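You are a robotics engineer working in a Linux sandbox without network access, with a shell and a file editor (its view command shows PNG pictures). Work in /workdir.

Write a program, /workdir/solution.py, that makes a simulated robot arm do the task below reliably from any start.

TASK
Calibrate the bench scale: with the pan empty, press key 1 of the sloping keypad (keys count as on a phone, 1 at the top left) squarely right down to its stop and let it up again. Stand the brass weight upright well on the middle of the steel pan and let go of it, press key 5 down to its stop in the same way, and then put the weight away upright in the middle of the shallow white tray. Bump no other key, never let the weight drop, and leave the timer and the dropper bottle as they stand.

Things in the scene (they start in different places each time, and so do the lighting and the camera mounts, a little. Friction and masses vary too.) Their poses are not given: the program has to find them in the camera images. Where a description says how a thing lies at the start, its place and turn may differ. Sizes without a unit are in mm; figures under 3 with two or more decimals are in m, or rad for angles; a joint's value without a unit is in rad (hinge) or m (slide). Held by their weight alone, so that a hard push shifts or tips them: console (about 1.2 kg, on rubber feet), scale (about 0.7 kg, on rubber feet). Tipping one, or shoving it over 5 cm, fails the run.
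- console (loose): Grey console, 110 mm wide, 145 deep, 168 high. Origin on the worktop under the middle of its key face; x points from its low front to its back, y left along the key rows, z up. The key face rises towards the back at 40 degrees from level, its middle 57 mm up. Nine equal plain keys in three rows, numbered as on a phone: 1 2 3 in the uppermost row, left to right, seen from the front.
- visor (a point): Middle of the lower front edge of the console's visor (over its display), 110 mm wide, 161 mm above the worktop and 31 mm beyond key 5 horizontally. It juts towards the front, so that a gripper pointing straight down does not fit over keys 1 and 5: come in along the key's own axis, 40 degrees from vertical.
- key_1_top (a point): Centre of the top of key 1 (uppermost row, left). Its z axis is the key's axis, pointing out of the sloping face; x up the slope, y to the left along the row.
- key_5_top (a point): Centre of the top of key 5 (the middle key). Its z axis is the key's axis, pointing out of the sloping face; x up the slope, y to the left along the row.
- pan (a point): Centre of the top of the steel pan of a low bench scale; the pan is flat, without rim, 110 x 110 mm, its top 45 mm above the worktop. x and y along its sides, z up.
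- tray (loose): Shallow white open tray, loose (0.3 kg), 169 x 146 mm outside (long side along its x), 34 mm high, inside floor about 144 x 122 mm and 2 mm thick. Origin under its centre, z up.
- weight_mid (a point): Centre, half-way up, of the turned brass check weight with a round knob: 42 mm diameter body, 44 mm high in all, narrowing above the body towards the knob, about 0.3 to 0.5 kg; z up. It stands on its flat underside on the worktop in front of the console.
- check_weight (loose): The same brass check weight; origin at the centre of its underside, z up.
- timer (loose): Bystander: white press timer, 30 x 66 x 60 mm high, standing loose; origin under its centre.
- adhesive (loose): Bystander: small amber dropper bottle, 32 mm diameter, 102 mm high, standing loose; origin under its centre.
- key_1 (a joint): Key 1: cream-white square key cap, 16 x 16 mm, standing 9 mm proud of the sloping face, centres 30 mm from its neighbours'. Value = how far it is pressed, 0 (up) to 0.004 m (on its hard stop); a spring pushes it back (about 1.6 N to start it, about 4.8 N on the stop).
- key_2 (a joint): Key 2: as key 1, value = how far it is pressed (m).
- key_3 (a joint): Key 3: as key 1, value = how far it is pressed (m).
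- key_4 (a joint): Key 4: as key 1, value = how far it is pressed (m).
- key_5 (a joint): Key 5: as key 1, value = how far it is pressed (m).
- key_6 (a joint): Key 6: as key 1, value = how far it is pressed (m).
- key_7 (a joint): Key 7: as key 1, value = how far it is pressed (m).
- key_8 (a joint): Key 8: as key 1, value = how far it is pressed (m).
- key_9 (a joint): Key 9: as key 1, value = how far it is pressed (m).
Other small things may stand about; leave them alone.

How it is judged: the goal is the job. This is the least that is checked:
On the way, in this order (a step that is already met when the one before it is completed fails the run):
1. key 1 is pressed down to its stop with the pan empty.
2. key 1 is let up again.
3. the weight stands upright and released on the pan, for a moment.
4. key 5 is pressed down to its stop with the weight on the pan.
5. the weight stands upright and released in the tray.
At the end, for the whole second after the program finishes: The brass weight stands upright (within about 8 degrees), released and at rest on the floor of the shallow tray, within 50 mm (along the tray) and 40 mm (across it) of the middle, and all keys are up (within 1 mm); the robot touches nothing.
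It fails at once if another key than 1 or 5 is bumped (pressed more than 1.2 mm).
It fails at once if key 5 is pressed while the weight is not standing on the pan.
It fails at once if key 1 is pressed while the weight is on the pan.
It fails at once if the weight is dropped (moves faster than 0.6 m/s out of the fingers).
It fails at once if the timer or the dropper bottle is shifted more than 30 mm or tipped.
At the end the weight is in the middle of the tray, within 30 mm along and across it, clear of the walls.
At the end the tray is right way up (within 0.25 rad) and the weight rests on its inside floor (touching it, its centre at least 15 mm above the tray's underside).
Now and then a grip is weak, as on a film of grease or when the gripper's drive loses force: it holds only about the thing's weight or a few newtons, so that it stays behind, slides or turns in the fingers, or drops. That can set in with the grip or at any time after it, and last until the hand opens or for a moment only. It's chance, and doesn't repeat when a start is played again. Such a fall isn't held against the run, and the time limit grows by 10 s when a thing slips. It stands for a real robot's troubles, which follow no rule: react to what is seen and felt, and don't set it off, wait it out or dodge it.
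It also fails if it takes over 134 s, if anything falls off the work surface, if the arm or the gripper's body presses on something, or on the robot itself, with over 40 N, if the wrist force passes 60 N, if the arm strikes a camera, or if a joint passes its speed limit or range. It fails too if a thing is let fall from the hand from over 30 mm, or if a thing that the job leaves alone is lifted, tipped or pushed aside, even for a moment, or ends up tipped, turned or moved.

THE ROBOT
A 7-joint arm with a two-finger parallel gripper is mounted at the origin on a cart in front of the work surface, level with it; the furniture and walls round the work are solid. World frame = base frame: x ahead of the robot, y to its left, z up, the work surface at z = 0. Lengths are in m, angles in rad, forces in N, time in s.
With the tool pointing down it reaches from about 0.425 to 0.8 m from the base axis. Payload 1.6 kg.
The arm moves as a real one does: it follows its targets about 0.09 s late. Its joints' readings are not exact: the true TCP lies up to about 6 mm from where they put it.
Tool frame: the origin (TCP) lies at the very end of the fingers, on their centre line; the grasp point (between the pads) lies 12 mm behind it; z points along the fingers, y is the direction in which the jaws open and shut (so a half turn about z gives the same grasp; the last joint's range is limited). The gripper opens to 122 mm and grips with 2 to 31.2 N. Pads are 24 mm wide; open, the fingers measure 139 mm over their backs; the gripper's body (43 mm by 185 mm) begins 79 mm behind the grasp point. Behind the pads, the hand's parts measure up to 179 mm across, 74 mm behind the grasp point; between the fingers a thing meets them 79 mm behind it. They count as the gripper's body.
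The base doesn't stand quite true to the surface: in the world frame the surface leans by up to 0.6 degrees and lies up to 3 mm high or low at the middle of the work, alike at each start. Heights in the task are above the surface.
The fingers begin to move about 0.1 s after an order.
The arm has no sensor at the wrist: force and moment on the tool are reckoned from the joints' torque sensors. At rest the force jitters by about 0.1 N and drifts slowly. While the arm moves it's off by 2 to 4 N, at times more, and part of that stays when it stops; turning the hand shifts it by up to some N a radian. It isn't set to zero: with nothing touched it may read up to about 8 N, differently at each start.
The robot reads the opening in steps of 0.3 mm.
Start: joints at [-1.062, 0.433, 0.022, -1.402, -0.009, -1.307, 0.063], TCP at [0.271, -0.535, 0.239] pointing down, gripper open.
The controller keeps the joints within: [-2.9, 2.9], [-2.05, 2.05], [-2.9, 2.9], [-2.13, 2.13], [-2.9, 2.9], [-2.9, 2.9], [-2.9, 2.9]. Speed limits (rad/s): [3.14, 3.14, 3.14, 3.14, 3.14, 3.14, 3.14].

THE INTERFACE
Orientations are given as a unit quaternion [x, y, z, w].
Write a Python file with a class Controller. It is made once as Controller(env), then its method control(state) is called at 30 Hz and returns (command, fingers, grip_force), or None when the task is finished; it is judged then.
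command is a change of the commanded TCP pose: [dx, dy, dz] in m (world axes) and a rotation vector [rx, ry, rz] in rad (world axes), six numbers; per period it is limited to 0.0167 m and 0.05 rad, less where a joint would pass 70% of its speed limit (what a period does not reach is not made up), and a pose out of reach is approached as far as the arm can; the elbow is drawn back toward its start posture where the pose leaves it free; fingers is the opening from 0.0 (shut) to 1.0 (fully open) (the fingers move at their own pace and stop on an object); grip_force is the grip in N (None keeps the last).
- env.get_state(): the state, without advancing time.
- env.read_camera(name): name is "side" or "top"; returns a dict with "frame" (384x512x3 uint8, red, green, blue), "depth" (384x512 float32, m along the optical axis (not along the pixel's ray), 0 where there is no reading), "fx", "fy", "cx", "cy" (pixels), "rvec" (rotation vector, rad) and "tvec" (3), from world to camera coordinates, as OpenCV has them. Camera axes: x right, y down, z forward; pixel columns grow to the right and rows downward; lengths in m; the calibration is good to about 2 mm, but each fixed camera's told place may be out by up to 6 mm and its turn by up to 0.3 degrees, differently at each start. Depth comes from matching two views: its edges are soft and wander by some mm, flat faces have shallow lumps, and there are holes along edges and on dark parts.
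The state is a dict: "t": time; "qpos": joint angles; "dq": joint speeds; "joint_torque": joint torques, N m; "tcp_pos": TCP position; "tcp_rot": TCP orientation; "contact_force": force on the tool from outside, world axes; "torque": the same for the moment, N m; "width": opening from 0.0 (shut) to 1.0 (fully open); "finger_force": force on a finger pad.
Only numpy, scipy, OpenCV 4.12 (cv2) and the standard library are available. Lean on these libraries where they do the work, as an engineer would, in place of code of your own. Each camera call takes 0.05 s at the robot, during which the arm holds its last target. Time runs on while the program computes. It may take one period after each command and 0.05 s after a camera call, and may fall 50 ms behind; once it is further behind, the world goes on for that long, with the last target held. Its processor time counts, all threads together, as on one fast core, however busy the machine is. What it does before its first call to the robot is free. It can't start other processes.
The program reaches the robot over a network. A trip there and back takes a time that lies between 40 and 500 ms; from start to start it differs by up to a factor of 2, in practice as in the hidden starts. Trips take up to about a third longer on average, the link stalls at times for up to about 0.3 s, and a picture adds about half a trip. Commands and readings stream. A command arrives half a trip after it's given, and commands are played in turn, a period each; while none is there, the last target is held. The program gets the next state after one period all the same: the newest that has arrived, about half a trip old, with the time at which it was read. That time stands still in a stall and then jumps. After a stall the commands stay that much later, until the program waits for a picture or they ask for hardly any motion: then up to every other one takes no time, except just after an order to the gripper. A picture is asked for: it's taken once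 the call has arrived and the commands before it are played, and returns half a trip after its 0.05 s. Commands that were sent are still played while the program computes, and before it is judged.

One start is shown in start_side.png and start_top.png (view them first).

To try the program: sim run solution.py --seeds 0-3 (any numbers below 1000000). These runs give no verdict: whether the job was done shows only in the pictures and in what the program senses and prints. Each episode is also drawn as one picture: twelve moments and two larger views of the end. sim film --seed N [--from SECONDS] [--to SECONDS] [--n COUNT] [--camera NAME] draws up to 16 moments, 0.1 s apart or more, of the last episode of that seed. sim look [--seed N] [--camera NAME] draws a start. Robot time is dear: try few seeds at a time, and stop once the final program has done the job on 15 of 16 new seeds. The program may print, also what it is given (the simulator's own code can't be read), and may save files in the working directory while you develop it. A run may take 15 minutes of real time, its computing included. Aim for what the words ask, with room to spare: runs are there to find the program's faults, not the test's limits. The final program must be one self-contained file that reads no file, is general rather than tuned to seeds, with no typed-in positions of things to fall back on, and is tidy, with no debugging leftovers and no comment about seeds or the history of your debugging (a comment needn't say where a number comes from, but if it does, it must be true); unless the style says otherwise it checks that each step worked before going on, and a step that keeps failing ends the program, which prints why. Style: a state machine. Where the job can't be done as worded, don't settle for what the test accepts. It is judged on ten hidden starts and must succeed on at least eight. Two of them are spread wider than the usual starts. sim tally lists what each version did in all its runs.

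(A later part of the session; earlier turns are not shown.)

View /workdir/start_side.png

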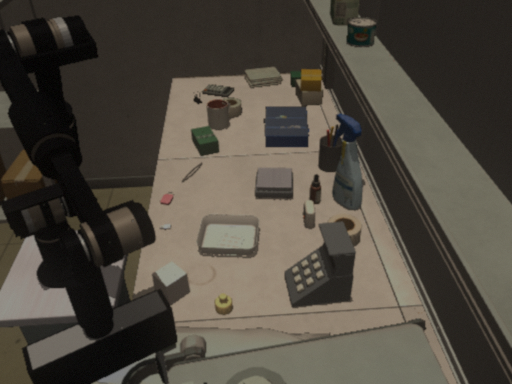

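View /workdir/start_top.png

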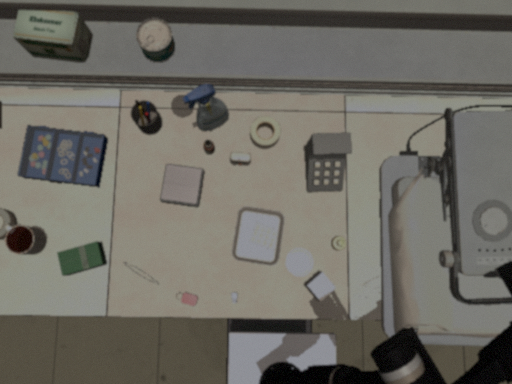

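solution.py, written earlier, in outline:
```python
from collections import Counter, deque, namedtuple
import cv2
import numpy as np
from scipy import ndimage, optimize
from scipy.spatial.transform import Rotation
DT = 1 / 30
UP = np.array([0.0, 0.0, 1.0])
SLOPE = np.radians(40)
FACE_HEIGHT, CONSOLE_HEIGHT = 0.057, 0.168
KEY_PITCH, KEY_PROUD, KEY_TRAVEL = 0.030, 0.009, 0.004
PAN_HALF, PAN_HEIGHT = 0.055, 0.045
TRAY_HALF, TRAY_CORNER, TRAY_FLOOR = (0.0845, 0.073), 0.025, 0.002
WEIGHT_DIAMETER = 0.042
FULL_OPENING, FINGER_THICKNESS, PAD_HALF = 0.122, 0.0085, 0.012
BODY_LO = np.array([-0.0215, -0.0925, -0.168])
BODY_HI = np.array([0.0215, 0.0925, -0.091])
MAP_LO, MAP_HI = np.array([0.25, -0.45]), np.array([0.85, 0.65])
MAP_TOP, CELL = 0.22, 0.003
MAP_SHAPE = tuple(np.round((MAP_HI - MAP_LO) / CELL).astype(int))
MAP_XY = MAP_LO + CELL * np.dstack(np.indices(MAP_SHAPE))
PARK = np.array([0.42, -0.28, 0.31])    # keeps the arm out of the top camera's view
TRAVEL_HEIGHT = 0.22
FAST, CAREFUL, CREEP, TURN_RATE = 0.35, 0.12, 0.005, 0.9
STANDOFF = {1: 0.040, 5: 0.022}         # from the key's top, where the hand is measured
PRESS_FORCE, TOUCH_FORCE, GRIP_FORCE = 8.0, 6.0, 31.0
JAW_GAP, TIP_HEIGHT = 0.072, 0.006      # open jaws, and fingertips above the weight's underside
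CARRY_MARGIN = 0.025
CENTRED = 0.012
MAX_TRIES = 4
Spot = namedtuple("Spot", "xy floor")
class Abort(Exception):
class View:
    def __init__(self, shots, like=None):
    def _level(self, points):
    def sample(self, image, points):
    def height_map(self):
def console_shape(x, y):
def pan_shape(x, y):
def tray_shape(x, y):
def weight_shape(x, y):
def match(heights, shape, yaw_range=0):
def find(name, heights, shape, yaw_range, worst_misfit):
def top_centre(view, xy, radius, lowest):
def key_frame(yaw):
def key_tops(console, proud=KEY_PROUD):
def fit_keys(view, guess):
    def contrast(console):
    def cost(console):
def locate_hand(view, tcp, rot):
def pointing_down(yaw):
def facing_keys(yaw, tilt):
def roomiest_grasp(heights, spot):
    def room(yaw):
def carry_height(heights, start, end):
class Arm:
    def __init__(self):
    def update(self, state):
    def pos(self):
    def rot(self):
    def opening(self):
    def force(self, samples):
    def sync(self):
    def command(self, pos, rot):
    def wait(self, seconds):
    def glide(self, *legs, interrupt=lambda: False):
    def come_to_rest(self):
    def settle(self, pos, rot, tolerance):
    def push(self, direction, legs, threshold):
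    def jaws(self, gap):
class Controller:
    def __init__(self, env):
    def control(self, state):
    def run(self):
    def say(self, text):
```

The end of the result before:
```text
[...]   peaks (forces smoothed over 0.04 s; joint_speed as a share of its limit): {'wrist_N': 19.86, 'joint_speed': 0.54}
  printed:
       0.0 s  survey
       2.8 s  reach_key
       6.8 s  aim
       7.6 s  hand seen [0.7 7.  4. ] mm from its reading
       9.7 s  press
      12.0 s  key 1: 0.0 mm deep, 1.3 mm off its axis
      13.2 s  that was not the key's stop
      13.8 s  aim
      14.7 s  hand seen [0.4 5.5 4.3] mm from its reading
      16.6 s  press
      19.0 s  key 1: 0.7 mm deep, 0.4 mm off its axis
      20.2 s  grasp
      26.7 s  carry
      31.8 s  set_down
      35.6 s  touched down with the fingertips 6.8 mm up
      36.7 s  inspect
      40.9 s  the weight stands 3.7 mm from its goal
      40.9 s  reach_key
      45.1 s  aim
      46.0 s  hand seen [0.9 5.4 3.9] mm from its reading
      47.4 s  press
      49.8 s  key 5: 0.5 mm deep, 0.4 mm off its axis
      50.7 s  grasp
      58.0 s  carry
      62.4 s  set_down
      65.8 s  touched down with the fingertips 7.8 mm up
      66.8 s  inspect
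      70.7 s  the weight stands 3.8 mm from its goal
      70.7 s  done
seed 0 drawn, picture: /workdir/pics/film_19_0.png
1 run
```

```bash
cd /workdir; cat > pr.py <<'E'
from solution import *
import pickle,sys
np.set_printoptions(precision=1,suppress=True,linewidth=200)
d=pickle.load(open(f'data/run{sys.argv[1]}.pkl','rb')); log=d['log']; said=d['said']
F=key_frame(d['console'][2]);K=key_tops(d['console'])
key=0;n=0
for i,t in said:
    if t=='inspect': key=4
    if t=='press':
        n+=1
        if str(n) not in sys.argv[2]: continue
        f0=np.mean([l['contact_force'] for l in log[i-10:i]],0); print('--- key',key+1,np.round(log[i]['qpos'],2).tolist())
        for l in log[i:i+115:2]: print('%.2f'%l['t'],(l['p']+l['off']-K[key])@F*1000,(l['tcp_pos']+l['off']-K[key])@F*1000,(l['contact_force']-f0)@F)
E
python3 pr.py 0 13; python3 pr.py 11 146
```

View /workdir/pics/film_18_11.png

```text
--- key 1 [0.39, 0.6, -0.5, -2.0, -0.21, 0.05, 0.63]
9.73 [-2.1 -1.4  8. ] [-2.1 -1.4  8.2] [ 0.1 -0.3 -0.2]
9.79 [-2.1 -1.4  7.7] [-2.2 -1.5  8. ] [ 0.1 -0.5 -0.1]
9.88 [-2.1 -1.4  7.3] [-2.5 -1.6  7.8] [ 0.5 -0.7 -0.2]
9.93 [-2.1 -1.4  7. ] [-2.6 -1.6  7.7] [ 0.6 -0.7  0.3]
10.02 [-2.1 -1.4  6.7] [-2.8 -1.7  7.6] [ 0.5 -1.1  0.5]
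10.08 [-2.1 -1.4  6.3] [-2.9 -1.7  7.5] [ 0.6 -0.4  0.2]
10.16 [-2.1 -1.4  6. ] [-2.9 -1.7  7.3] [ 0.9 -0.3  0.3]
10.22 [-2.1 -1.4  5.7] [-2.5 -1.6  7.3] [ 0.5 -0.8 -0.1]
10.26 [-2.1 -1.4  5.3] [-2.2 -1.6  7.3] [ 0.5 -0.8 -0. ]
10.36 [-2.1 -1.4  5. ] [-1.7 -1.5  7.3] [ 0.8 -1.  -0.1]
10.41 [-2.1 -1.4  4.7] [-1.6 -1.5  7.2] [ 0.4 -0.6 -0.1]
10.49 [-2.1 -1.4  4.3] [-1.3 -1.4  7. ] [ 0.1 -0.5 -0.2]
10.56 [-2.1 -1.4  4. ] [-1.2 -1.4  6.8] [ 0.1 -0.3  0.2]
10.62 [-2.1 -1.4  3.7] [-1.  -1.4  6.6] [ 0.3 -0.3  0.2]
10.68 [-2.1 -1.4  3.3] [-0.9 -1.3  6.5] [ 0.4 -0.3 -0. ]
10.75 [-2.1 -1.4  3. ] [-0.7 -1.3  6.3] [ 0.1 -0.2  0.3]
10.82 [-2.1 -1.4  2.7] [-0.5 -1.3  6.1] [ 0.5 -0.4  0.4]
10.89 [-2.1 -1.4  2.3] [-0.3 -1.2  5.9] [ 0.6 -0.2  0.7]
10.96 [-2.1 -1.4  2. ] [-0.1 -1.2  5.7] [0.1 0.1 0.1]
11.00 [-2.1 -1.4  1.7] [-0.  -1.2  5.6] [-0.1  0.3  0.2]
11.07 [-2.1 -1.4  1.3] [-0.  -1.2  5.5] [-0.6  0.   1.6]
11.16 [-2.1 -1.4  1. ] [-0.  -1.2  5.3] [-0.8 -0.2  1.8]
11.23 [-2.1 -1.4  0.7] [-0.  -1.1  5.1] [-1.1 -0.   1.7]
11.28 [-2.1 -1.4  0.3] [-0.  -1.1  5. ] [-1.4 -0.4  1.8]
11.33 [-2.1 -1.4  0. ] [-0.  -1.1  4.9] [-1.8 -0.4  2.2]
11.43 [-2.1 -1.4 -0.3] [-0.1 -1.1  4.1] [-1.4 -0.2  2.5]
11.49 [-2.1 -1.4 -0.7] [-0.1 -1.1  3.5] [-1.6 -0.1  3.2]
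11.56 [-2.1 -1.4 -1. ] [-0.1 -1.1  2.9] [-1.2  0.2  3.7]
11.62 [-2.1 -1.4 -1.3] [-0.1 -1.1  2.4] [-1.1  0.4  4.4]
11.69 [-2.1 -1.4 -1.7] [-0.1 -1.1  1.9] [-0.9  0.3  4.7]
11.77 [-2.1 -1.4 -2. ] [-0.1 -1.   1.4] [-0.7  0.3  7.2]
11.83 [-2.1 -1.4 -2.2] [-0.1 -1.   1.3] [-0.9  0.5  9.7]
11.89 [-2.1 -1.4 -2.2] [-0.1 -1.   1.3] [-0.6  0.6 11.1]
11.95 [-2.1 -1.4 -2.2] [-0.1 -1.   1.2] [-1.   0.7 12.7]
12.03 [-2.1 -1.4 -2.2] [-0.1 -1.   1.2] [-1.3  0.4 14.8]
12.07 [-2.1 -1.4 -2.1] [-0.  -1.   1.1] [-0.6  0.4 13. ]
12.13 [-2.1 -1.4 -2. ] [ 0.5 -0.9  0.7] [-0.7  0.7 13.3]
12.22 [-2.1 -1.4 -1.4] [ 0.7 -0.9  0.5] [-1.   1.  13.7]
12.29 [-2.1 -1.4 -0.4] [ 0.7 -0.9  0.5] [-0.9  0.8 13.8]
12.34 [-2.1 -1.4  1. ] [ 0.7 -0.9  0.5] [-0.8  0.9 13.7]
12.43 [-2.1 -1.4  2.9] [ 0.7 -0.9  0.5] [-0.9  1.1 14.1]
12.49 [-2.1 -1.4  4.9] [ 0.7 -0.9  0.5] [-0.5  1.1 14.6]
12.55 [-2.1 -1.4  7.5] [ 0.7 -0.9  0.5] [-0.4  1.  14.3]
12.62 [-2.  -1.4 11. ] [ 0.7 -0.9  0.5] [-0.1  1.3 14. ]
12.69 [-1.9 -1.3 16. ] [ 0.7 -0.9  0.5] [ 0.4  1.4 13.3]
12.75 [-1.8 -1.1 22.3] [ 0.6 -0.9  0.6] [ 1.5  0.7 10.8]
12.81 [-1.7 -1.  29. ] [ 0.6 -0.9  0.8] [2.3 1.4 3.8]
12.88 [-1.6 -0.8 34.7] [ 0.6 -0.9  2. ] [2.2 0.8 2.7]
12.96 [-1.5 -0.7 38.5] [ 0.7 -0.9  4.5] [ 2.2  0.5 -0.4]
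13.02 [-1.4 -0.7 40.4] [-1.5 -1.7  7.7] [ 0.8  0.6 -3.1]
13.09 [-1.4 -0.7 41.1] [-2.6 -3.1 13.9] [ 0.2  1.5 -2.2]
13.16 [-1.4 -0.7 41.2] [-1.2 -4.2 21.2] [ 0.1  1.4 -2. ]
13.22 [-1.4 -0.7 41.2] [-0.5 -4.7 27.7] [-0.1  0.4 -2.2]
13.29 [-1.4 -0.7 41.2] [ 0.2 -3.6 34.9] [-0.6 -1.3 -1.9]
13.35 [-1.4 -0.7 41.2] [ 0.3 -1.5 38.9] [-0.8 -1.  -0.3]
13.41 [-1.4 -0.7 41.2] [-0.2  1.3 41.3] [-1.6 -0.6  0.3]
13.47 [-1.4 -0.7 41.2] [-1.   5.1 42.5] [-2.3  0.9  0.3]
13.53 [-1.4 -0.7 41.2] [-1.   4.5 42.6] [-2.   1.2  0. ]
--- key 5 [0.31, 0.57, -0.43, -2.06, 0.09, 0.12, 0.28]
47.42 [0.1 0.1 7.6] [0.1 0.1 7.8] [ 0.1 -0.1  0. ]
47.48 [0.1 0.1 7.3] [-0.1 -0.   7.7] [ 0.  -0.5  0. ]
47.54 [0.1 0.1 6.9] [-0.3 -0.1  7.6] [ 0.  -0.2 -0.3]
47.63 [0.1 0.1 6.6] [-0.5 -0.1  7.5] [ 0.1 -0.3 -0.4]
47.72 [0.1 0.1 6.3] [-0.7 -0.1  7.3] [ 0.1 -0.4  0. ]
47.77 [0.1 0.1 5.9] [-0.8 -0.1  7.3] [-0.  -0.5 -0.1]
47.84 [0.1 0.1 5.6] [-0.8 -0.1  7.1] [ 0.2 -0.3 -0. ]
47.92 [0.1 0.1 5.3] [-0.6 -0.1  6.9] [ 0.3 -0.4 -0.4]
47.98 [0.1 0.1 4.9] [-0.5 -0.1  6.7] [ 0.2 -0.4 -0.6]
48.05 [0.1 0.1 4.6] [-0.4 -0.1  6.5] [ 0.5 -0.3 -0.5]
48.10 [0.1 0.1 4.3] [-0.3 -0.1  6.3] [ 0.2 -0.5 -0.6]
48.14 [0.1 0.1 3.9] [-0.2 -0.   6.2] [-0.1 -0.7 -0.2]
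48.25 [0.1 0.1 3.6] [ 0.  -0.   5.9] [-0.1 -0.9 -0.1]
48.31 [0.1 0.1 3.3] [0.2 0.  5.8] [ 0.1 -1.1 -0.2]
48.38 [0.1 0.1 2.9] [0.3 0.  5.5] [-0.  -1.  -0.1]
48.43 [0.1 0.1 2.6] [0.5 0.1 5.4] [ 0.  -0.9 -0.3]
48.52 [0.1 0.1 2.3] [0.8 0.1 5.2] [ 0.2 -0.8 -0.3]
48.58 [0.1 0.1 1.9] [0.9 0.2 4.8] [ 0.3 -0.7 -0.1]
48.64 [0.1 0.1 1.6] [0.7 0.1 4.4] [-0.1 -0.6 -0.5]
48.70 [0.1 0.1 1.3] [0.5 0.1 4. ] [ 0.3 -0.1 -0.1]
48.77 [0.1 0.1 0.9] [0.5 0.1 3.7] [ 0.5 -0.3  1.4]
48.84 [0.1 0.1 0.6] [0.5 0.1 3.3] [1.  0.2 2.3]
48.89 [0.1 0.1 0.3] [0.5 0.1 3. ] [ 0.7 -0.1  2.3]
48.97 [ 0.1  0.1 -0.1] [0.5 0.1 2.5] [0.4 0.1 2.7]
49.03 [ 0.1  0.1 -0.4] [0.5 0.1 2.1] [0.7 0.2 3.2]
49.12 [ 0.1  0.1 -0.7] [0.5 0.1 1.6] [ 1.  -0.2  3.9]
49.18 [ 0.1  0.1 -1.1] [0.4 0.1 1.3] [0.5 0.  4.4]
49.24 [ 0.1  0.1 -1.4] [0.4 0.1 1. ] [1.1 0.2 4.6]
49.31 [ 0.1  0.1 -1.7] [0.4 0.1 0.6] [0.8 0.  5.1]
49.36 [ 0.1  0.1 -2.1] [0.4 0.1 0.4] [1.1 0.2 5.1]
49.43 [ 0.1  0.1 -2.4] [ 0.4  0.1 -0. ] [ 1.  -0.1  5.2]
49.52 [ 0.1  0.1 -2.7] [ 0.4  0.2 -0.3] [ 0.9 -0.   7.1]
49.58 [ 0.1  0.1 -2.9] [ 0.4  0.1 -0.4] [0.8 0.1 9.7]
49.65 [ 0.1  0.1 -2.9] [ 0.4  0.1 -0.4] [ 0.7  0.4 11.5]
49.72 [ 0.1  0.1 -2.9] [ 0.4  0.1 -0.5] [ 0.6  0.3 13.5]
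49.78 [ 0.1  0.1 -2.9] [ 0.4  0.1 -0.5] [ 0.7  0.3 15.6]
49.84 [ 0.1  0.1 -2.8] [ 0.4  0.1 -0.6] [ 0.7  0.3 16.9]
49.90 [ 0.1  0.1 -2.7] [ 0.4  0.1 -0.6] [ 0.8  0.1 18.5]
49.98 [ 0.1  0.1 -2.2] [ 0.4  0.1 -0.6] [ 0.9 -0.1 19.1]
50.02 [ 0.1  0.1 -1.2] [ 0.4  0.1 -0.6] [ 0.8 -0.  19.5]
50.12 [0.1 0.1 0.3] [ 0.4  0.2 -0.7] [ 1.1  0.2 19.7]
50.19 [0.1 0.1 2.2] [ 0.4  0.2 -0.7] [ 0.9  0.1 20.1]
50.23 [0.1 0.1 4.2] [ 0.4  0.2 -0.7] [ 1.1  0.2 20.1]
50.32 [0.1 0.  6.7] [ 0.4  0.2 -0.7] [ 1.2  0.4 19.9]
50.38 [0.1 0.  9.9] [ 0.4  0.2 -0.7] [ 1.2  0.5 20. ]
50.42 [ 0.1  0.  13.8] [ 0.4  0.2 -0.7] [ 1.   0.4 19.7]
50.52 [ 0.   0.  17.5] [ 0.4  0.2 -0.5] [ 1.7 -0.4 11.2]
50.58 [ 0.   0.  20.2] [ 0.4  0.2 -0.2] [ 2.2 -0.5  4.2]
50.64 [ 0.   0.  21.5] [0.4 0.2 0.8] [ 1.6 -0.3  3.1]
50.73 [ 0.   0.  21.9] [0.4 0.2 3.8] [ 1.6 -1.  -0.2]
50.73 [ 0.  0. 22.] [0.3 0.2 4.3] [ 1.5 -0.7 -1.2]
50.73 [ 0.  0. 22.] [0.3 0.2 4.3] [ 1.5 -0.7 -1.2]
50.91 [ 0.4  0.  22.5] [-1.1 -0.2 15.6] [-0.3 -0.9 -1.2]
50.98 [ 1.8  0.  24.2] [-0.7  0.5 18.9] [-0.2 -1.8 -1.6]
51.05 [ 5.2  0.  28.2] [-0.4  1.8 20.4] [ 0.  -1.6 -1. ]
51.10 [10.8  0.  34.9] [-0.6  1.4 21.1] [-0.9 -2.  -1.6]
51.17 [18.4  0.  44. ] [-0.3  0.9 21.9] [-1.3 -2.  -1.4]
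51.25 [27.   0.  54.2] [-0.2  0.7 22.2] [-0.9 -1.4 -1.5]
--- key 1 [0.51, 0.58, -0.56, -2.05, 0.02, 0.06, 0.46]
11.04 [-5.8 -0.5 13.3] [-5.8 -0.5 13.5] [ 0.6 -0.4  0.2]
11.14 [-5.8 -0.5 13. ] [-6.1 -0.7 13.4] [ 0.1 -0.4 -0.2]
11.21 [-5.8 -0.5 12.7] [-6.2 -0.7 13.3] [ 0.  -0.3 -0.3]
11.28 [-5.8 -0.5 12.3] [-6.3 -0.8 13.2] [ 0.4 -0.4 -0.3]
11.32 [-5.8 -0.5 12. ] [-6.3 -0.8 13.2] [ 0.5 -0.4 -0.2]
11.38 [-5.8 -0.5 11.7] [-6.4 -0.8 13.1] [ 0.4 -0.1 -0.3]
11.47 [-5.8 -0.5 11.3] [-6.5 -0.9 13.1] [ 0.3 -0.3 -0.7]
11.54 [-5.8 -0.5 11. ] [-6.6 -0.9 12.9] [ 0.3 -0.3 -0.6]
11.60 [-5.8 -0.5 10.7] [-6.4 -0.8 12.8] [ 0.4 -0.1 -0.7]
11.67 [-5.8 -0.4 10.3] [-6.3 -0.8 12.6] [ 0.1 -0.  -0.9]
11.73 [-5.8 -0.4 10. ] [-6.2 -0.8 12.4] [ 0.2 -0.3 -0.6]
11.74 [-5.8 -0.4  9.7] [-6.2 -0.8 12.3] [ 0.1 -0.2 -0.9]
11.81 [-5.8 -0.4  9.3] [-6.  -0.8 12.1] [ 0.5 -0.  -0.2]
11.94 [-5.8 -0.4  9. ] [-5.8 -0.7 11.8] [ 0.5  0.1 -0.5]
12.00 [-5.8 -0.4  8.7] [-5.7 -0.7 11.6] [ 0.8 -0.1 -0.3]
12.07 [-5.8 -0.4  8.3] [-5.7 -0.7 11.5] [0.5 0.1 1.1]
12.14 [-5.8 -0.4  8. ] [-5.7 -0.6 11.3] [ 0.7 -0.1  1.1]
12.20 [-5.8 -0.4  7.7] [-5.7 -0.6 11.1] [ 0.5 -0.2  1.6]
12.26 [-5.8 -0.4  7.3] [-5.7 -0.6 11. ] [ 0.4 -0.6  1.6]
12.33 [-5.8 -0.3  7. ] [-5.7 -0.6 10.6] [ 0.5 -0.6  1.5]
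12.40 [-5.8 -0.3  6.7] [-5.7 -0.6 10.1] [ 0.8 -0.5  1.9]
12.47 [-5.8 -0.3  6.3] [-5.7 -0.6  9.7] [ 0.6 -0.3  2.3]
12.53 [-5.8 -0.3  6. ] [-5.7 -0.5  9.2] [-0.  -0.2  3.2]
12.61 [-5.8 -0.3  5.7] [-5.7 -0.5  8.7] [ 0.1 -0.2  2.8]
12.67 [-5.8 -0.3  5.3] [-5.7 -0.5  8.3] [-0.6 -0.4  2.9]
12.72 [-5.8 -0.3  5. ] [-5.7 -0.5  8. ] [-0.3 -0.3  3.3]
12.78 [-5.8 -0.3  4.7] [-5.7 -0.5  7.7] [-0.2 -0.6  3.6]
12.88 [-5.8 -0.3  4.3] [-5.7 -0.4  7.3] [-0.5 -0.2  6.5]
12.94 [-5.8 -0.3  4.2] [-5.7 -0.4  7.2] [-1.1 -0.3  9.3]
13.01 [-5.8 -0.3  4.2] [-5.3 -0.4  6.9] [-0.5  0.1  8. ]
13.06 [-5.8 -0.3  4.2] [-5.1 -0.4  6.7] [-0.5  0.4  8.6]
13.07 [-5.8 -0.3  4.2] [-5.  -0.3  6.7] [-0.7  0.4  8.7]
13.11 [-5.8 -0.3  4.2] [-4.9 -0.3  6.6] [-0.3  0.5  9.2]
13.25 [-5.8 -0.3  4.4] [-4.3 -0.3  6. ] [-0.8  0.  10.2]
13.32 [-5.8 -0.3  4.9] [-4.  -0.2  5.8] [-0.7  0.1 10.6]
13.38 [-5.8 -0.3  5.9] [-3.8 -0.2  5.5] [-0.5 -0.2 10.2]
13.46 [-5.8 -0.4  7.4] [-3.7 -0.2  5.5] [-0.8  0.1 10.5]
13.53 [-5.8 -0.4  9.2] [-3.7 -0.2  5.5] [-0.6  0.1 11.1]
13.61 [-5.8 -0.5 11.3] [-3.7 -0.2  5.4] [-1.  -0.1 11.3]
13.68 [-5.8 -0.6 13.8] [-3.7 -0.2  5.4] [-1.   0.1 11.4]
13.74 [-5.8 -0.7 17.3] [-3.7 -0.2  5.4] [-0.6 -0.4 11.3]
13.81 [-5.9 -0.9 22.3] [-3.7 -0.2  5.4] [-1.  -0.  11.2]
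13.88 [-6.  -1.1 28.5] [-3.7 -0.2  5.4] [-0.9  0.2 11.2]
13.93 [-6.1 -1.4 34.8] [-3.7 -0.2  5.5] [-0.1 -0.2  9.7]
13.99 [-6.2 -1.6 40. ] [-3.8 -0.1  5.6] [ 1.  -0.4  5. ]
14.06 [-6.3 -1.7 43.3] [-3.8 -0.2  6.1] [1.  0.3 3.5]
14.14 [-6.3 -1.8 44.8] [-3.8 -0.2  8.2] [ 1.4 -0.1  1.7]
14.20 [-6.3 -1.8 45.2] [-4.3 -0.4 10.6] [ 0.8  1.  -0.5]
14.25 [-6.3 -1.8 45.3] [-6.3 -1.5 13.3] [ 0.3  1.5 -0.4]
14.34 [-6.3 -1.8 45.3] [-6.1 -3.4 21.1] [-0.8  1.4 -0.5]
14.41 [-6.3 -1.8 45.3] [-5.5 -4.9 28.1] [-0.3 -1.1  0.1]
14.47 [-6.3 -1.8 45.3] [-5.5 -4.  35.1] [-0.1 -0.3  0.5]
14.50 [-6.3 -1.8 45.3] [-5.5 -3.3 37.4] [ 0.7 -0.9  0.1]
14.61 [-6.3 -1.8 45.3] [-6.6  1.6 44.5] [-0.1  0.2  0.3]
14.64 [-6.3 -1.8 45.3] [-7.1  3.6 45.5] [0.5 1.3 1.2]
14.68 [-6.3 -1.8 45.3] [-7.1  3.8 45.8] [1.3 0.9 1.4]
14.78 [-6.3 -1.8 45.3] [-6.9  0.8 46.1] [1.4 0.8 1. ]
14.87 [-6.3 -1.8 45.3] [-6.7 -0.1 46. ] [1.  1.2 1.3]
--- key 5 [0.48, 0.59, -0.55, -2.11, 0.17, 0.12, 0.33]
59.79 [1.7 0.8 8.4] [1.7 0.8 8.6] [0.2 0.1 0. ]
59.86 [1.7 0.8 8.1] [1.7 0.8 8.5] [0.2 0.2 0.3]
59.92 [1.7 0.8 7.8] [1.6 0.8 8.5] [-0.   0.1  0. ]
59.98 [1.7 0.8 7.4] [1.6 0.8 8.4] [0.  0.3 0.2]
60.05 [1.7 0.8 7.1] [1.5 0.7 8.4] [ 0.2  0.3 -0.2]
60.08 [1.7 0.8 6.8] [1.5 0.7 8.3] [ 0.1  0.4 -0.1]
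60.15 [1.7 0.8 6.4] [1.3 0.6 8.3] [-0.3  0.3 -0. ]
60.24 [1.7 0.8 6.1] [1.2 0.6 8.1] [-0.   0.2 -0.1]
60.30 [1.7 0.8 5.8] [1.2 0.6 8. ] [0.1 0.3 0.1]
60.37 [1.7 0.8 5.4] [1.3 0.6 7.7] [-0.1  0.2  0.2]
60.43 [1.7 0.8 5.1] [1.4 0.6 7.5] [-0.5  0.1 -0.1]
60.52 [1.7 0.8 4.8] [1.4 0.6 7.3] [-0.2  0.3  0.2]
60.59 [1.7 0.8 4.4] [1.5 0.6 7. ] [-0.3  0.5 -0.1]
60.66 [1.7 0.8 4.1] [1.7 0.7 6.8] [-0.4  0.4  0.1]
60.72 [1.7 0.8 3.8] [1.7 0.7 6.4] [-0.4  0.7 -0.2]
60.79 [1.7 0.8 3.4] [1.6 0.7 6.1] [-0.5  0.3  1.5]
60.85 [1.7 0.8 3.1] [1.6 0.7 5.8] [-0.4  0.8  2. ]
60.92 [1.7 0.8 2.8] [1.6 0.7 5.5] [-0.6  0.8  2.1]
60.98 [1.7 0.8 2.4] [1.6 0.7 5.1] [-0.4  0.9  2.2]
61.04 [1.7 0.8 2.1] [1.6 0.7 4.8] [-0.   0.8  2.3]
61.11 [1.7 0.8 1.8] [1.6 0.7 4.4] [0.  1.  2.8]
61.18 [1.7 0.8 1.4] [1.6 0.8 4. ] [0.  0.8 3.1]
61.26 [1.7 0.8 1.1] [1.6 0.8 3.6] [0.2 0.6 3.6]
61.33 [1.7 0.8 0.8] [1.6 0.8 3.3] [0.2 0.8 4.2]
61.37 [1.7 0.8 0.4] [1.6 0.8 3. ] [-0.1  1.1  4.3]
61.46 [1.7 0.8 0.1] [1.6 0.8 2.6] [0.1 0.7 4.8]
61.49 [ 1.7  0.8 -0.2] [1.6 0.8 2.4] [0.1 0.7 4.9]
61.52 [ 1.7  0.8 -0.4] [1.6 0.8 2.2] [0.3 0.8 4.7]
61.65 [ 1.7  0.8 -0.7] [1.6 0.8 1.9] [-0.   1.2  9.7]
61.73 [ 1.7  0.8 -0.7] [1.6 0.8 1.9] [ 0.3  1.1 12.3]
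61.77 [ 1.7  0.8 -0.7] [1.6 0.8 1.8] [-0.2  1.2 13.8]
61.86 [ 1.7  0.8 -0.7] [2.  0.8 1.5] [ 0.5  1.3 12.2]
61.91 [ 1.7  0.8 -0.7] [2.3 0.8 1.3] [ 0.6  0.9 12.8]
61.98 [ 1.7  0.8 -0.6] [2.5 0.8 1. ] [ 0.5  0.4 13.5]
62.05 [ 1.7  0.8 -0.3] [2.7 0.8 0.8] [ 0.3  0.7 14.1]
62.12 [1.7 0.8 0.4] [3.  0.8 0.6] [ 0.9  0.7 14.4]
62.18 [1.7 0.8 1.7] [3.1 0.8 0.5] [ 0.6  0.8 14.3]
62.26 [1.7 0.8 3.4] [3.1 0.8 0.5] [ 0.5  0.8 14.7]
62.33 [1.7 0.8 5.3] [3.1 0.8 0.5] [ 0.6  1.  15.1]
62.37 [1.6 0.7 7.5] [3.1 0.8 0.5] [ 0.6  0.9 15.1]
62.45 [ 1.5  0.7 10.3] [3.1 0.8 0.5] [ 0.6  0.8 15.2]
62.51 [ 1.1  0.5 13.6] [3.1 0.8 0.5] [ 0.8  1.3 14.9]
62.59 [ 0.7  0.3 17.1] [3.1 0.8 0.5] [ 0.6  1.4 14.6]
62.66 [ 0.3  0.1 19.8] [3.1 0.8 0.6] [ 1.3  0.6 12.5]
62.72 [ 0.1  0.  21.3] [3.1 0.8 0.7] [2.  0.6 7.2]
62.77 [ 0.   0.  21.9] [3.  0.8 1. ] [2.4 1.5 4. ]
62.85 [ 0.  0. 22.] [3.1 0.8 2.7] [1.7 0.8 2.2]
62.92 [ 0.  0. 22.] [3.  0.7 5.1] [ 1.7  1.8 -2.4]
62.98 [ 0.  0. 22.] [-0.3 -0.5  8.4] [ 0.2  0.6 -2. ]
63.02 [ 0.  0. 22.] [-0.8 -0.8 11. ] [ 0.4  0.3 -2.3]
63.12 [ 0.  0. 22.] [-0.3 -0.3 16.6] [-0.9  0.1 -1.9]
63.19 [ 0.  0. 22.] [-0.6  0.9 19.8] [-0.4 -0.4 -1.6]
63.24 [ 0.  0. 22.] [-0.7  2.2 21. ] [-0.3 -0.3 -0.6]
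63.30 [ 0.  0. 22.] [-0.7  2.5 21.6] [-0.4  0.6 -1.3]
63.38 [ 0.  0. 22.] [-0.5  1.5 21.9] [-0.8  1.3 -1.3]
63.46 [ 0.  0. 22.] [-0.4  1.3 22. ] [-0.8  1.1 -1.4]
63.52 [ 0.  0. 22.] [-0.4  1.3 22.1] [-1.  1. -1.]
64.79 [-0.2  0.2 22.1] [-0.2  0.2 22.1] [-1.1  1.2 -0.9]
--- key 5 [0.46, 0.58, -0.53, -2.1, 0.29, 0.11, 0.2]
72.58 [-0.1 -0.2  7.9] [-0.1 -0.2  8.1] [0.  0.1 0.2]
72.67 [-0.1 -0.2  7.6] [-0.1 -0.2  8. ] [0.2 0.  0.3]
72.72 [-0.1 -0.2  7.3] [-0.  -0.2  8. ] [0.1 0.3 0.2]
72.79 [-0.1 -0.2  6.9] [-0.  -0.1  8. ] [0.  0.4 0.5]
72.87 [-0.1 -0.2  6.6] [-0.  -0.1  8. ] [ 0.2 -0.   0.2]
72.92 [-0.1 -0.2  6.3] [-0.  -0.1  8. ] [0.2 0.2 0.2]
73.00 [-0.1 -0.2  5.9] [ 0.  -0.1  8. ] [ 0.2 -0.2  0.3]
73.06 [-0.1 -0.2  5.6] [-0.   0.1  7.8] [ 0.1 -0.   0.2]
73.11 [-0.1 -0.2  5.3] [-0.   0.2  7.6] [ 0.4 -0.1  0.4]
73.17 [-0.1 -0.2  4.9] [-0.   0.2  7.3] [ 0.4 -0.2  0.6]
73.23 [-0.1 -0.2  4.6] [-0.   0.2  7. ] [0.3 0.2 0.1]
73.30 [-0.1 -0.2  4.3] [-0.   0.1  6.6] [ 0.7  0.2 -0.1]
73.40 [-0.1 -0.2  3.9] [-0.   0.1  6.1] [ 0.8 -0.  -0.2]
73.47 [-0.1 -0.2  3.6] [0.  0.  5.8] [ 1.1  0.1 -0.2]
73.49 [-0.1 -0.2  3.3] [0.  0.  5.7] [ 0.6  0.  -0.4]
73.56 [-0.1 -0.2  2.9] [0.  0.  5.3] [ 0.6  0.2 -0.1]
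73.64 [-0.1 -0.2  2.6] [ 0.  -0.   4.9] [ 0.2 -0.  -0.3]
73.71 [-0.1 -0.2  2.3] [ 0.  -0.   4.6] [ 0.6  0.1 -0.1]
73.79 [-0.1 -0.2  1.9] [ 0.  -0.   4.2] [ 0.4  0.3 -0.1]
73.81 [-0.1 -0.2  1.6] [ 0.  -0.   4.1] [ 0.4  0.3 -0.1]
73.87 [-0.1 -0.2  1.3] [ 0.  -0.   3.8] [ 0.8  0.5 -0.2]
73.97 [-0.1 -0.2  0.9] [ 0.  -0.   3.3] [ 0.6  0.5 -0.3]
74.01 [-0.1 -0.2  0.6] [ 0.  -0.   3.1] [ 0.7  0.4 -0.3]
74.09 [-0.1 -0.2  0.3] [ 0.  -0.   2.8] [0.  0.6 1.2]
74.14 [-0.1 -0.2 -0.1] [ 0.  -0.   2.6] [0.6 0.5 1.3]
74.20 [-0.1 -0.2 -0.4] [ 0.  -0.   2.3] [0.3 0.3 1.3]
74.33 [-0.1 -0.2 -0.7] [0.  0.  1.7] [ 0.3 -0.3  2. ]
74.39 [-0.1 -0.2 -1.1] [0.  0.  1.4] [ 0.4 -0.3  2.2]
74.43 [-0.1 -0.2 -1.4] [0.  0.  1.1] [ 0.  -0.2  2.6]
74.53 [-0.1 -0.2 -1.7] [0.  0.  0.7] [-0.2 -0.2  2.9]
74.59 [-0.1 -0.2 -2.1] [0.  0.  0.3] [-0.4 -0.1  3.4]
74.64 [-0.1 -0.2 -2.4] [-0.   0.   0.1] [-0.8 -0.3  3.7]
74.68 [-0.1 -0.2 -2.7] [-0.   0.  -0.1] [-0.7 -0.7  3.6]
74.79 [-0.1 -0.2 -3.1] [-0.   0.  -0.7] [-1.  -0.6  3.9]
74.86 [-0.1 -0.2 -3.4] [-0.  0. -1.] [-1.3 -0.2  4.4]
74.92 [-0.1 -0.2 -3.7] [-0.   0.  -1.3] [-1.3  0.1  6.6]
74.97 [-0.1 -0.2 -4.1] [-0.   0.  -1.3] [-1.5  0.3  8.8]
75.03 [-0.1 -0.2 -4.1] [-0.   0.  -1.4] [-1.3  0.3 10.1]
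75.12 [-0.1 -0.2 -4.1] [ 0.   0.  -1.5] [-1.3  0.3 11.7]
75.20 [-0.1 -0.2 -4.1] [ 0.6  0.1 -1.9] [-0.9  0.4 10.2]
75.26 [-0.1 -0.2 -4.1] [ 0.8  0.1 -2.1] [-0.4  1.1 11.5]
75.31 [-0.1 -0.2 -4. ] [ 1.   0.1 -2.3] [-0.3  0.4 11.7]
75.37 [-0.1 -0.2 -3.7] [ 1.3  0.1 -2.5] [-0.5  0.3 11.7]
75.47 [-0.1 -0.2 -2.9] [ 1.6  0.1 -2.9] [ 0.6  0.  11.9]
75.53 [-0.1 -0.2 -1.7] [ 1.7  0.1 -3. ] [ 0.2  0.  12.1]
75.60 [-0.1 -0.2  0. ] [ 1.7  0.1 -3. ] [ 0.2  0.1 12.2]
75.65 [-0.1 -0.2  2. ] [ 1.7  0.1 -3. ] [ 0.4  0.3 12.1]
75.72 [-0.1 -0.2  4.2] [ 1.7  0.1 -3. ] [ 0.2  0.2 12.2]
75.77 [-0.1 -0.2  7.1] [ 1.7  0.1 -3. ] [ 0.2  0.4 12.1]
75.86 [-0.  -0.2 10.8] [ 1.7  0.1 -3. ] [ 0.3  0.2 12. ]
75.92 [-0.  -0.1 14.9] [ 1.7  0.1 -2.9] [ 0.5 -0.4 10.7]
76.00 [-0.  -0.1 18.5] [ 1.7  0.1 -2.8] [ 1.  -0.2  6.8]
76.07 [-0.  -0.  20.8] [ 1.7  0.1 -2.5] [ 1.4 -0.2  4.1]
76.13 [-0.  -0.  21.7] [ 1.7  0.1 -1.5] [2.1 0.3 3.1]
76.16 [-0. -0. 22.] [ 1.7  0.1 -0.8] [1.9 0.4 2.4]
76.21 [ 0.  0. 22.] [1.7 0.  1.1] [1.1 0.2 0.9]
76.33 [ 0.2  0.  22.2] [-1.5 -1.2  7.6] [-0.4  1.8 -1. ]
76.39 [ 1.   0.  23.1] [-0.5 -1.1 12.5] [ 0.1  2.1 -1.3]
```

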